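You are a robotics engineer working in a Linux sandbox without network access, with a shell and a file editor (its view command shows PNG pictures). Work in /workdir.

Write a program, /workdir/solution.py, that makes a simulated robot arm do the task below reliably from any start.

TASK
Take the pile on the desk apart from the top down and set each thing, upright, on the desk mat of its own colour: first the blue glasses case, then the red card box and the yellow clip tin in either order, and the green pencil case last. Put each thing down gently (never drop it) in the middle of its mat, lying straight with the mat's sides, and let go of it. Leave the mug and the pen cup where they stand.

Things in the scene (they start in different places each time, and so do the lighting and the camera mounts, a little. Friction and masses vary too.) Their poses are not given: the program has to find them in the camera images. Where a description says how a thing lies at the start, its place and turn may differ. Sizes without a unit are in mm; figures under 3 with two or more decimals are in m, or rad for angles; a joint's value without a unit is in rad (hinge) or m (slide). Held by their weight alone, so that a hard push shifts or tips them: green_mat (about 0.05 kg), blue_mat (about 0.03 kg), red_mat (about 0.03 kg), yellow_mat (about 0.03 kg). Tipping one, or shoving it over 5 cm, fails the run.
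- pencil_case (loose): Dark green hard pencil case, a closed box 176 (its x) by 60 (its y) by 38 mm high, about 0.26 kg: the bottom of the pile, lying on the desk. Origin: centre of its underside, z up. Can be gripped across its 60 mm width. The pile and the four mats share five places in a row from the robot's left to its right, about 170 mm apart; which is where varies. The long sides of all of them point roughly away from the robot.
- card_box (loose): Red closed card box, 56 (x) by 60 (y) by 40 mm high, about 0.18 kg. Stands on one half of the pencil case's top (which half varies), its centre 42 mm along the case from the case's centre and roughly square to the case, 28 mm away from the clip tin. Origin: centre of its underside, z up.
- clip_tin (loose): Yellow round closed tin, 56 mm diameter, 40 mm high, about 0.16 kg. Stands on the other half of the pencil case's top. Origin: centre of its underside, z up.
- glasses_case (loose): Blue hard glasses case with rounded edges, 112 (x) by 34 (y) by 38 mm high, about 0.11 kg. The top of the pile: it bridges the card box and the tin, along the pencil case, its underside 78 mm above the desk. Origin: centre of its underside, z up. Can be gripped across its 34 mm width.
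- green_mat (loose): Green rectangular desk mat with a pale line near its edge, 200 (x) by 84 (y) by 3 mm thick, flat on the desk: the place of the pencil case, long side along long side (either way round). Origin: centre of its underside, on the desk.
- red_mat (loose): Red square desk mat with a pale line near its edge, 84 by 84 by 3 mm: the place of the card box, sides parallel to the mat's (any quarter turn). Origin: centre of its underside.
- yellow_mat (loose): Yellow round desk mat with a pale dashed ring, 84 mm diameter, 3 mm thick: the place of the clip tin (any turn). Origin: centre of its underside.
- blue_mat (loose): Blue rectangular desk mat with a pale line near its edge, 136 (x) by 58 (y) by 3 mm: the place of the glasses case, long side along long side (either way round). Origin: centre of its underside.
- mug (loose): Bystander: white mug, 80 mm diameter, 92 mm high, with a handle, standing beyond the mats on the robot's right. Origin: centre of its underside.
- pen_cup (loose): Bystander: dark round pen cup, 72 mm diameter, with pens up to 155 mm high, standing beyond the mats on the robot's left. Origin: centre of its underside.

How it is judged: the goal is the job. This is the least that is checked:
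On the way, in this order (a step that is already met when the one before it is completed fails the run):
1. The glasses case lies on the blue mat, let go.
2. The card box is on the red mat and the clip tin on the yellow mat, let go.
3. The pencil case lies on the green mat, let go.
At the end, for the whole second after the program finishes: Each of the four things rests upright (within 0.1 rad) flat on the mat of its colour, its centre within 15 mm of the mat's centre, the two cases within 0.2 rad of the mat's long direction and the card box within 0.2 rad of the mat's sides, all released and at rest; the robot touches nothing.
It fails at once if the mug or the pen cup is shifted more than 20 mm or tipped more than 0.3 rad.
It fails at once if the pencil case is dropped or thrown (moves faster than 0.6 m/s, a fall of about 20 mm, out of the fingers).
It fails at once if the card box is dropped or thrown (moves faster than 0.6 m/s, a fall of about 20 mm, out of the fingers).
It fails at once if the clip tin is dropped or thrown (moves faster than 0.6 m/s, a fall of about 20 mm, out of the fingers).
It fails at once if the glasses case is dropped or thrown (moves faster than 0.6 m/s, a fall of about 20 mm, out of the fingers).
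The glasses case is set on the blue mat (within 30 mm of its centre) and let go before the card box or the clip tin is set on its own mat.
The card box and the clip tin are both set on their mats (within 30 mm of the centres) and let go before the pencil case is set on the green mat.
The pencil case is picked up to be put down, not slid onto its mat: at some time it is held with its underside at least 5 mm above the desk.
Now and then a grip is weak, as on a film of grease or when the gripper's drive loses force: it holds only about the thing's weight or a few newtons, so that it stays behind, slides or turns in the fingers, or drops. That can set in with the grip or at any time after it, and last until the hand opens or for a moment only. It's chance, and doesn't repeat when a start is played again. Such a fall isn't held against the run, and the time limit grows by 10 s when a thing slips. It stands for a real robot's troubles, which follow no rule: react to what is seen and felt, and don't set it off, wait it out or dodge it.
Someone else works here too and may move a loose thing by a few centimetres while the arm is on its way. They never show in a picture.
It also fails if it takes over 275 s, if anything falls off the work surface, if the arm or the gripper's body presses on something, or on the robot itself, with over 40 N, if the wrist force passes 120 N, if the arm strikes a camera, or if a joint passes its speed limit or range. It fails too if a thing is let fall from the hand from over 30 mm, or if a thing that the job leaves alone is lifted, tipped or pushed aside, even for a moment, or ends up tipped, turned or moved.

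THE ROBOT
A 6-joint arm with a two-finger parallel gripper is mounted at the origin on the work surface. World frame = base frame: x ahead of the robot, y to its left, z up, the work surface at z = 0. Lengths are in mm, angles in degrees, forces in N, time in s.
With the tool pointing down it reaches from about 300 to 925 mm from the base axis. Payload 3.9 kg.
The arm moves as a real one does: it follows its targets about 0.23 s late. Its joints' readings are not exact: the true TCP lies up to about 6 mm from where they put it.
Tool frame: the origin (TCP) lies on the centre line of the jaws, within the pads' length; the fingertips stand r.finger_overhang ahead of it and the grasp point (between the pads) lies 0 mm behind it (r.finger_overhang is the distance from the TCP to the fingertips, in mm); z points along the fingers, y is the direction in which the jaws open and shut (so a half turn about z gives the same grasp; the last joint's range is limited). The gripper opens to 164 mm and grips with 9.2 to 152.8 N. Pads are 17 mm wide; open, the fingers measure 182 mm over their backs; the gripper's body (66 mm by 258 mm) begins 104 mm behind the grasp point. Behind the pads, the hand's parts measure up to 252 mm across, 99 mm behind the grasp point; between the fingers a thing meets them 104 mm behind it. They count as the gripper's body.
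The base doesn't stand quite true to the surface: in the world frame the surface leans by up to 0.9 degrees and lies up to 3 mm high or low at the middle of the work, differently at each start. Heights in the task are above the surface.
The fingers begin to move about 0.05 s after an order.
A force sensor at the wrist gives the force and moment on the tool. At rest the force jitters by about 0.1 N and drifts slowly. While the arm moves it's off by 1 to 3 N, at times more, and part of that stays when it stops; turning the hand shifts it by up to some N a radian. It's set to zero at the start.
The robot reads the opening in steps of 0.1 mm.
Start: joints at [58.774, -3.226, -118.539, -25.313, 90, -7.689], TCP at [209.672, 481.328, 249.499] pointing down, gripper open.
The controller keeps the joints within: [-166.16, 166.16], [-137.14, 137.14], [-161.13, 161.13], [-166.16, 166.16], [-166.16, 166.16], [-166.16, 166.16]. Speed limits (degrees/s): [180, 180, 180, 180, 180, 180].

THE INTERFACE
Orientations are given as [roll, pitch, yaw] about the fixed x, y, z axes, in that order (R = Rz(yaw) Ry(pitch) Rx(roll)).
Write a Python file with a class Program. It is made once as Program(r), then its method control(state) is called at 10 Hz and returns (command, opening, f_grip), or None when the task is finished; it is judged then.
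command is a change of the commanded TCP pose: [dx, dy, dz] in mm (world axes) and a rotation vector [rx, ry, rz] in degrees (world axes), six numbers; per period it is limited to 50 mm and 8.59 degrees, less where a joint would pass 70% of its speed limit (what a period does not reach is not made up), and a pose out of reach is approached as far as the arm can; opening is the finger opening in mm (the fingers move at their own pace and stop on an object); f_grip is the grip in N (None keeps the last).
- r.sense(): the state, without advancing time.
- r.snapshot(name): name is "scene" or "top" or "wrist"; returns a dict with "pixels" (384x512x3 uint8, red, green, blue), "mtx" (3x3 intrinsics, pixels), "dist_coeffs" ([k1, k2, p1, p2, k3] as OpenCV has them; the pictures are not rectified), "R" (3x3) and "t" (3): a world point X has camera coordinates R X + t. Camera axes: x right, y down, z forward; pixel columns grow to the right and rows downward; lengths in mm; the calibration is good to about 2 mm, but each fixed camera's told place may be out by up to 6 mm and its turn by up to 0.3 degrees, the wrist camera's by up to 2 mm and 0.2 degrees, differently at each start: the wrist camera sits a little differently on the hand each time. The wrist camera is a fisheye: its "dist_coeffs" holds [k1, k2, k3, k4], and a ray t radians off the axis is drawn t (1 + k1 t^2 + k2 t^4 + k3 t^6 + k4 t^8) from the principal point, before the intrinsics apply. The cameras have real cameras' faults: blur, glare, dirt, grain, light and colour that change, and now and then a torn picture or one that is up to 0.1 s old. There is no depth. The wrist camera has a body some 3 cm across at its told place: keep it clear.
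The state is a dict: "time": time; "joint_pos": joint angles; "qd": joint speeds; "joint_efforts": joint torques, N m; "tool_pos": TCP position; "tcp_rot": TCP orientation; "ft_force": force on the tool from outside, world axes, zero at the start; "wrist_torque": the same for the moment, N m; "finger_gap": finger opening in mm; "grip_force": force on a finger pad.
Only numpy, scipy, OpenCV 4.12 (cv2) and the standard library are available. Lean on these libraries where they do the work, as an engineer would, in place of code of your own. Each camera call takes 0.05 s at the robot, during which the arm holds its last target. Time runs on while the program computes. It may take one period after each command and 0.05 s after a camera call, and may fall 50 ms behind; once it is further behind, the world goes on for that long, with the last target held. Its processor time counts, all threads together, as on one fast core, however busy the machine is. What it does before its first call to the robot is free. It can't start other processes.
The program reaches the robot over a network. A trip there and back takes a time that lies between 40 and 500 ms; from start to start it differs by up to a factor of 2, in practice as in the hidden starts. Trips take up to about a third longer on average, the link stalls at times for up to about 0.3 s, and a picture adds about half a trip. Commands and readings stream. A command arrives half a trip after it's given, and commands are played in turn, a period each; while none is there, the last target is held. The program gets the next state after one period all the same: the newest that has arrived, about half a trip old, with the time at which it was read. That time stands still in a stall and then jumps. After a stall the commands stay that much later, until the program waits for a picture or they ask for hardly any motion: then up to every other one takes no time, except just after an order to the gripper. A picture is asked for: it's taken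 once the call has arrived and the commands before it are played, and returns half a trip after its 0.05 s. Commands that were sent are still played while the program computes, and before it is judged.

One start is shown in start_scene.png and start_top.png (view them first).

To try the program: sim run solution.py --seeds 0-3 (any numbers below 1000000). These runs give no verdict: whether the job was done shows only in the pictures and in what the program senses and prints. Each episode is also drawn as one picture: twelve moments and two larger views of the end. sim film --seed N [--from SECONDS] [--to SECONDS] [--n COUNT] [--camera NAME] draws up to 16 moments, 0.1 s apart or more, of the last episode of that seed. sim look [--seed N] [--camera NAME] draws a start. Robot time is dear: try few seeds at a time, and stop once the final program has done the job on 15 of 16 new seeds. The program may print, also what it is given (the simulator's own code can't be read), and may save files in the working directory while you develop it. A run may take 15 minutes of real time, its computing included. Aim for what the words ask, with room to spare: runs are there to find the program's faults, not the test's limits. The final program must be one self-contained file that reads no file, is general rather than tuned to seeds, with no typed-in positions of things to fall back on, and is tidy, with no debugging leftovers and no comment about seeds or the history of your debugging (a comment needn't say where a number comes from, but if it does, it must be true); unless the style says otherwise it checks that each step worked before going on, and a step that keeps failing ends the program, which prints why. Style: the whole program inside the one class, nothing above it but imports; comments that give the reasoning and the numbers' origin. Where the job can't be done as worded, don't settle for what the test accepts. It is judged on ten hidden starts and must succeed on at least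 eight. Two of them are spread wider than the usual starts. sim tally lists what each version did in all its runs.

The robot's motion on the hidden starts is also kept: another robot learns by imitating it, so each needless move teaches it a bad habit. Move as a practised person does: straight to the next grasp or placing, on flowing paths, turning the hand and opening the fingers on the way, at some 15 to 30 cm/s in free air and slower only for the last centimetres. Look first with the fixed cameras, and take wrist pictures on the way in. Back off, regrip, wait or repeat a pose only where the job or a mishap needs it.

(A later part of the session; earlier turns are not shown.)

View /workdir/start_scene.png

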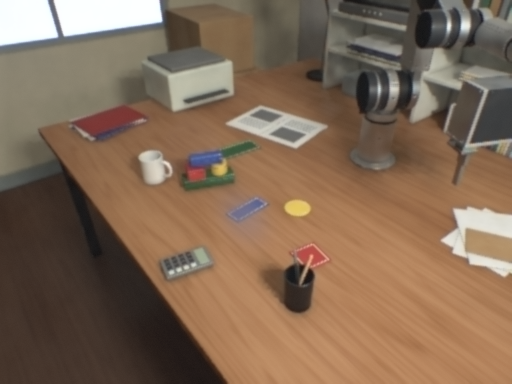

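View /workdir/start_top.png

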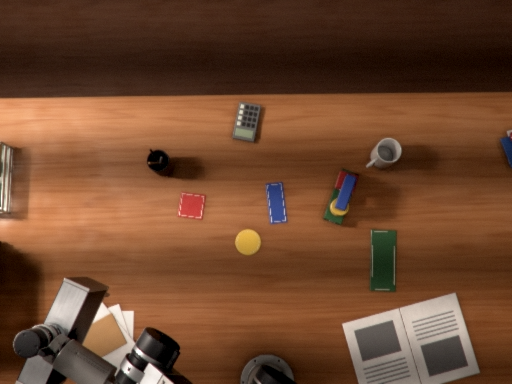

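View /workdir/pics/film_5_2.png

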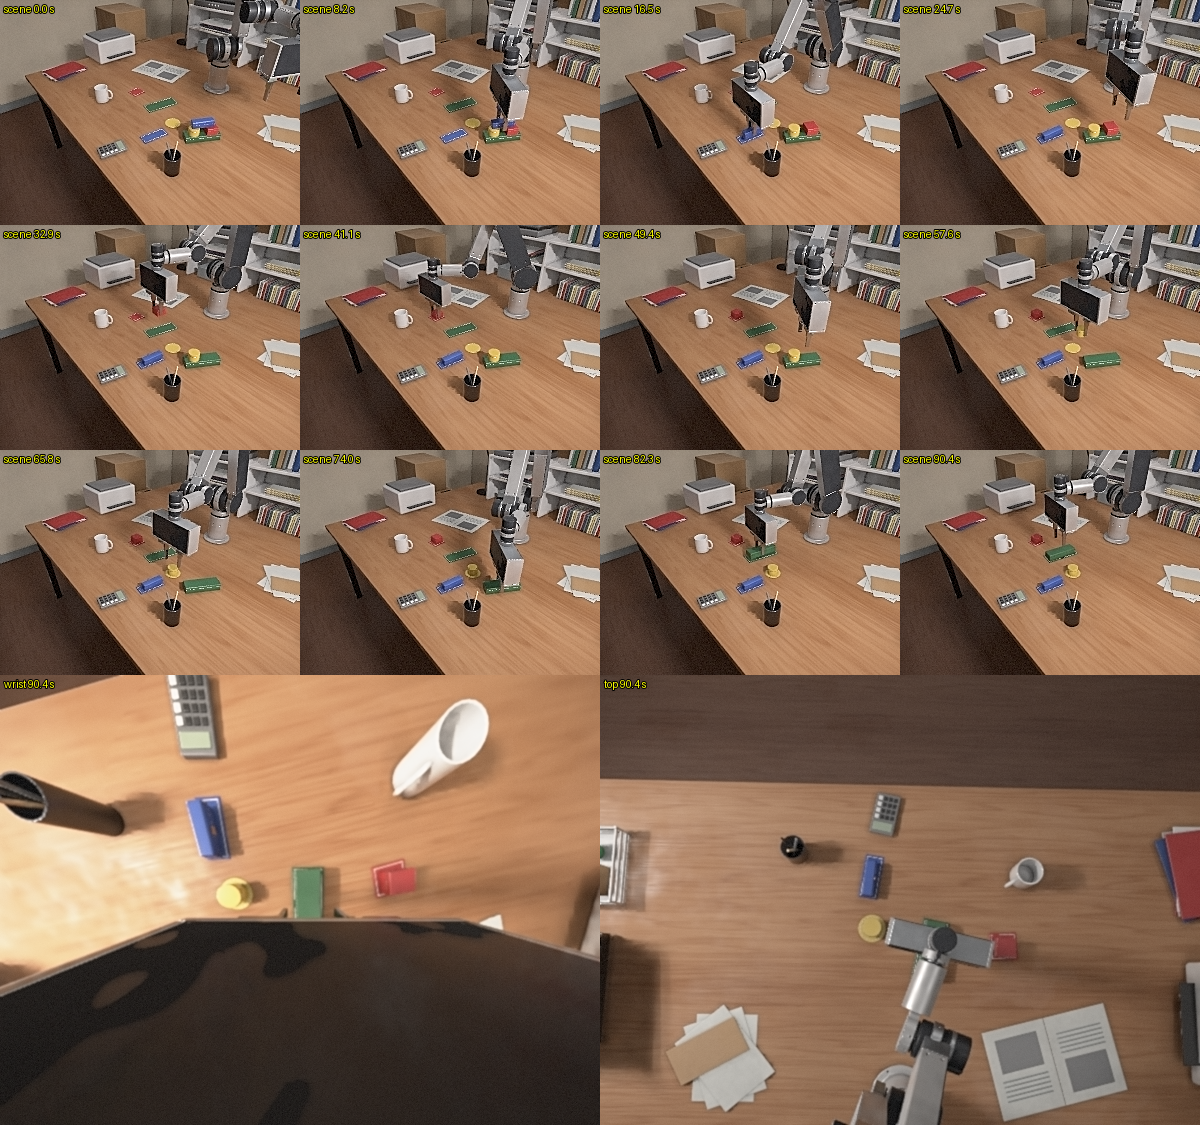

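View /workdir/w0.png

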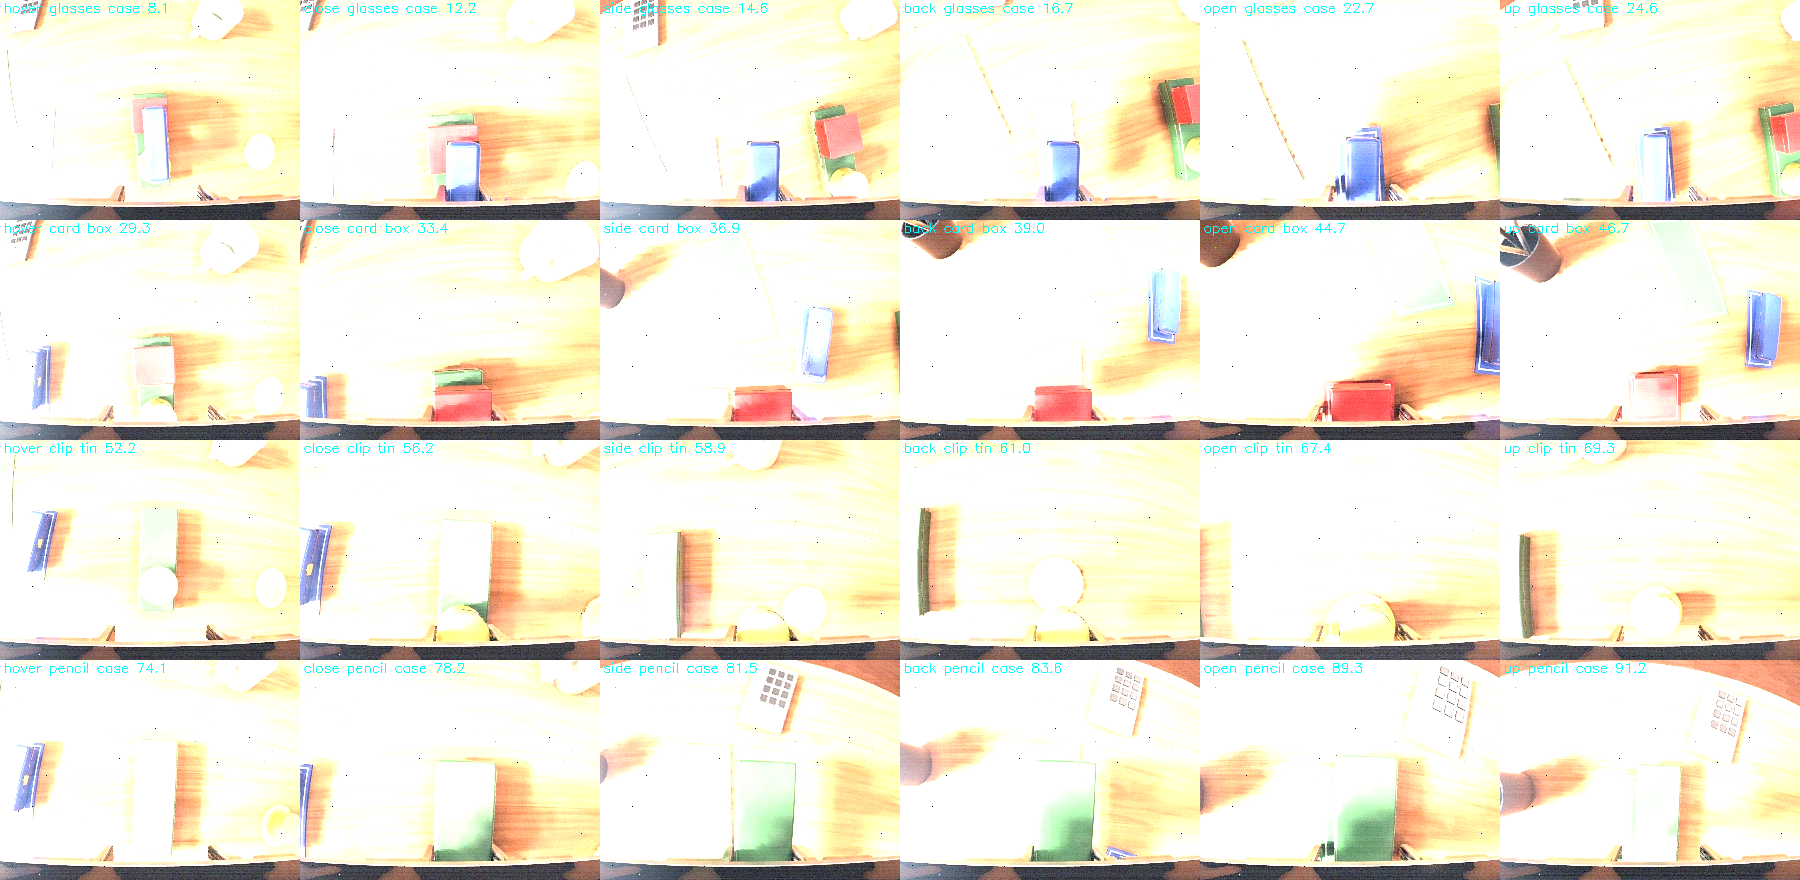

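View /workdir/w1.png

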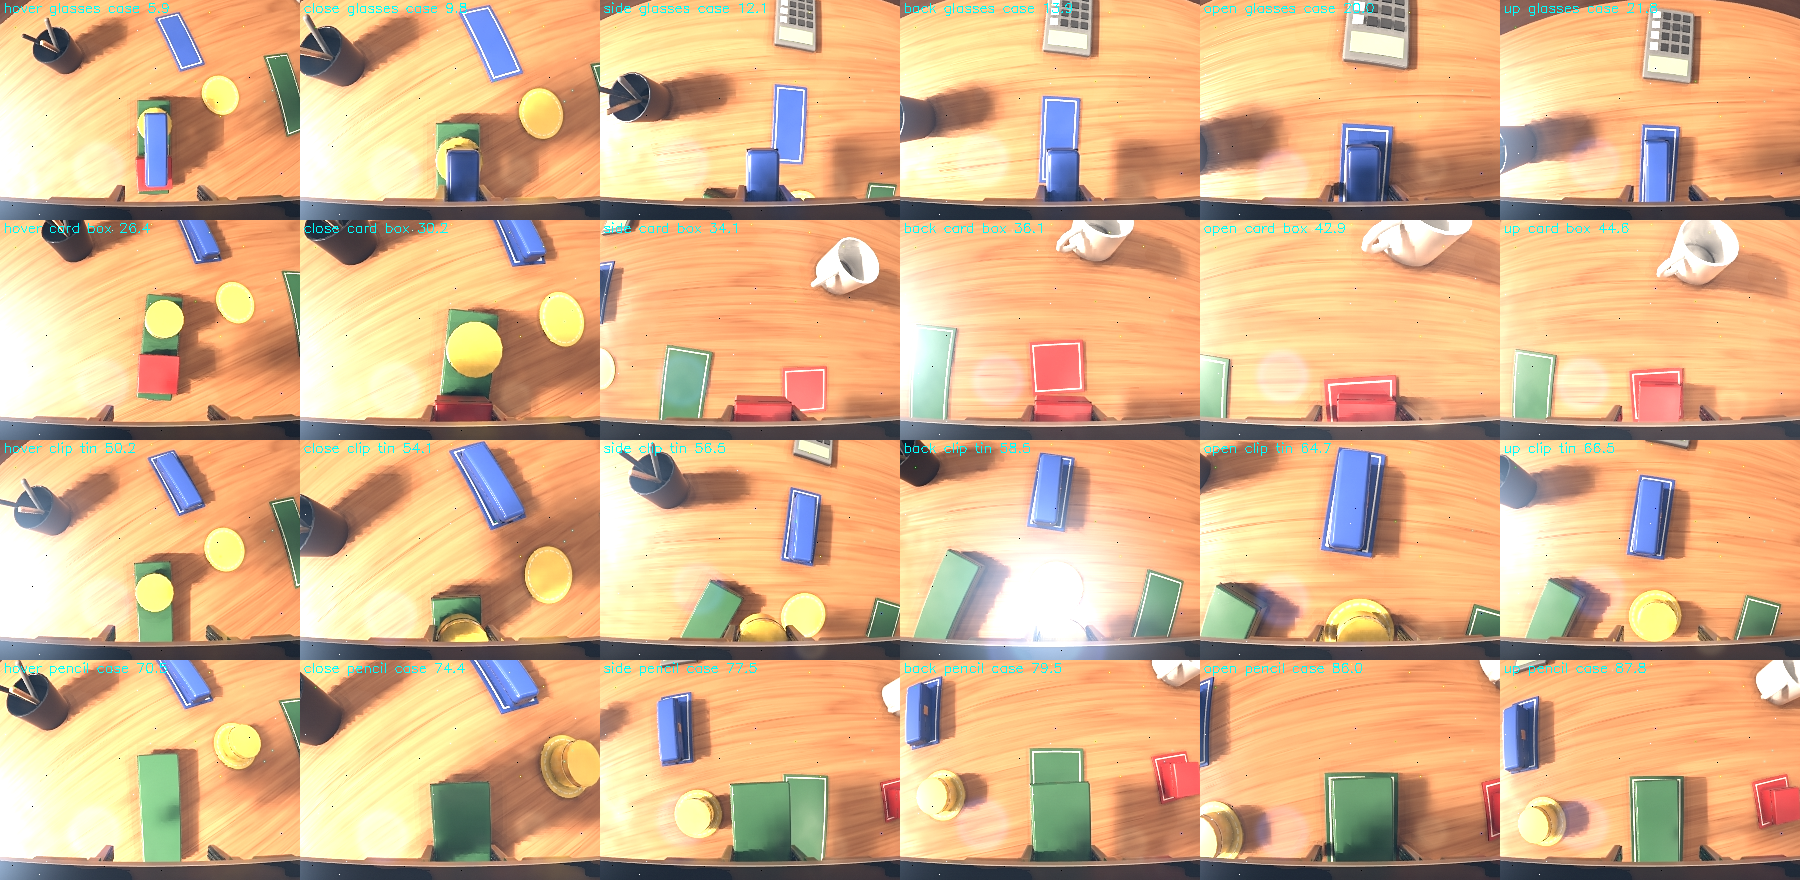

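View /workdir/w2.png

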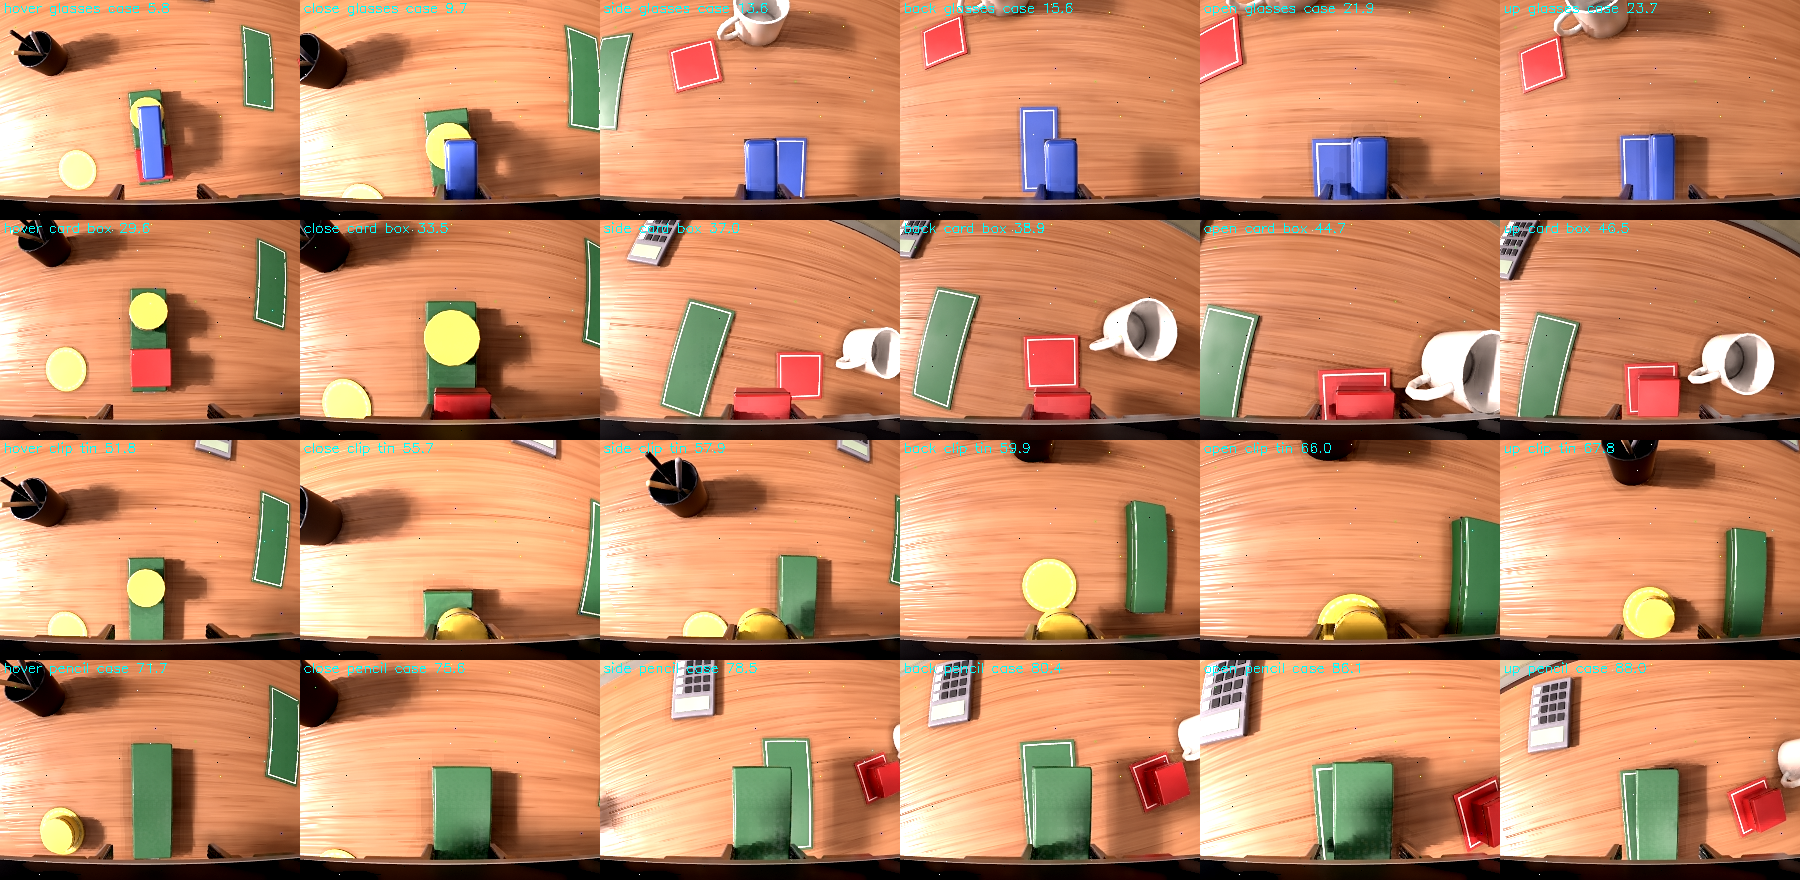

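```bash
cd /workdir; python3 -c "
import pickle,glob,cv2,numpy as np
np.set_printoptions(precision=1,suppress=True,linewidth=200)
ims=[]
for k,f in enumerate(sorted(glob.glob('d/q_*'))):
    o=pickle.load(open(f,'rb'))
    for n in ('glasses','card','clip','pencil'):
        print(n,' '.join('%.0f/%.0f'%(st['finger_gap'],st['grip_force']) for tag,st,q in o['log'] if tag.startswith('close '+n)), 'min carry grip %.1f'%min(st['grip_force'] for tag,st,q in o['log'] if n in tag and tag.split()[0] in('lift','side','back','lower')))
        w=[(-p['R'].T@p['t'],st['time']) for tag,c,p,st,q in o['shots'] if c=='wrist' and tag.startswith('hover '+n)]
        print('   first-second eye',w[0][0]-w[1][0],w[1][1]-w[0][1])
    sc=[p['pixels'][110:320,110:400] for tag,c,p,st,q in o['shots'] if c=='scene']
    ims.append(np.hstack([sc[i] for i in (1,2,4,5)]))
cv2.imwrite('v.png',cv2.resize(np.vstack(ims)[...,::-1],None,fx=1.5,fy=1.5,interpolation=cv2.INTER_CUBIC))
"
```

View /workdir/v.png

```text
glasses 84/0 84/0 84/0 84/0 84/0 76/0 62/0 47/0 34/25 34/24 34/18 34/8 34/8 34/8 34/8 min carry grip 25.0
   first-second eye [-1.8  4.9  0.3] 2.1917
card 110/0 110/0 110/0 110/0 110/0 109/0 99/0 84/0 69/0 60/25 60/25 60/25 60/25 60/25 60/25 min carry grip 24.8
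   first-second eye [0.9 4.6 0.8] 2.1833000000000027
clip 106/0 106/0 106/0 106/0 106/0 98/0 84/0 69/0 56/25 56/25 56/25 56/25 56/25 56/25 56/25 min carry grip 25.0
   first-second eye [0.7 4.9 0.6] 2.200000000000003
pencil 110/0 110/0 110/0 110/0 110/0 102/0 89/0 73/0 60/25 60/25 60/25 60/25 60/25 60/25 60/25 min carry grip 24.9
   first-second eye [ 0.4 -3.5  0.9] 2.174999999999997
glasses 84/0 84/0 84/0 84/0 77/0 63/0 48/0 34/26 34/25 34/25 34/25 34/25 34/25 34/25 34/25 min carry grip 24.8
   first-second eye [-1.9  2.2  0.2] 1.75
card 110/0 110/0 110/0 110/0 102/0 88/0 73/0 60/25 60/25 60/25 60/25 60/25 60/25 60/25 60/25 min carry grip 24.8
   first-second eye [ 2.7 -1.6  0.8] 1.758300000000002
clip 106/0 106/0 106/0 106/0 98/0 84/0 69/0 55/25 55/25 55/25 55/25 55/25 55/25 55/25 55/25 min carry grip 24.9
   first-second eye [ 0.2 -5.5  1.1] 1.75
pencil 110/0 110/0 110/0 110/0 102/0 88/0 73/0 60/25 60/25 60/25 60/25 60/25 60/25 60/25 60/25 min carry grip 24.6
   first-second eye [ 2.2 -5.2  2.2] 1.7417000000000087
glasses 84/0 84/0 84/0 84/0 78/0 64/0 49/0 35/1 34/25 34/25 34/25 34/25 34/25 34/25 34/25 min carry grip 24.6
   first-second eye [-4.1  6.   0.8] 1.8000000000000003
card 110/0 110/0 110/0 110/0 104/0 90/0 75/1 61/0 60/25 60/25 60/25 60/25 60/25 60/25 60/25 min carry grip 24.9
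   first-second eye [ 0.2 -3.6  0.5] 1.8082999999999991
clip 106/0 106/0 106/0 106/0 100/0 86/0 72/0 57/0 56/25 56/25 56/25 56/25 56/25 56/25 56/25 min carry grip 25.0
   first-second eye [ 0.9 -3.1  0.6] 1.7999999999999972
pencil 110/0 110/0 110/0 110/0 104/0 90/0 75/0 61/0 60/25 60/25 60/25 60/25 60/25 60/25 60/25 min carry grip 24.9
   first-second eye [0.3 5.  1.5] 1.8083999999999918
```

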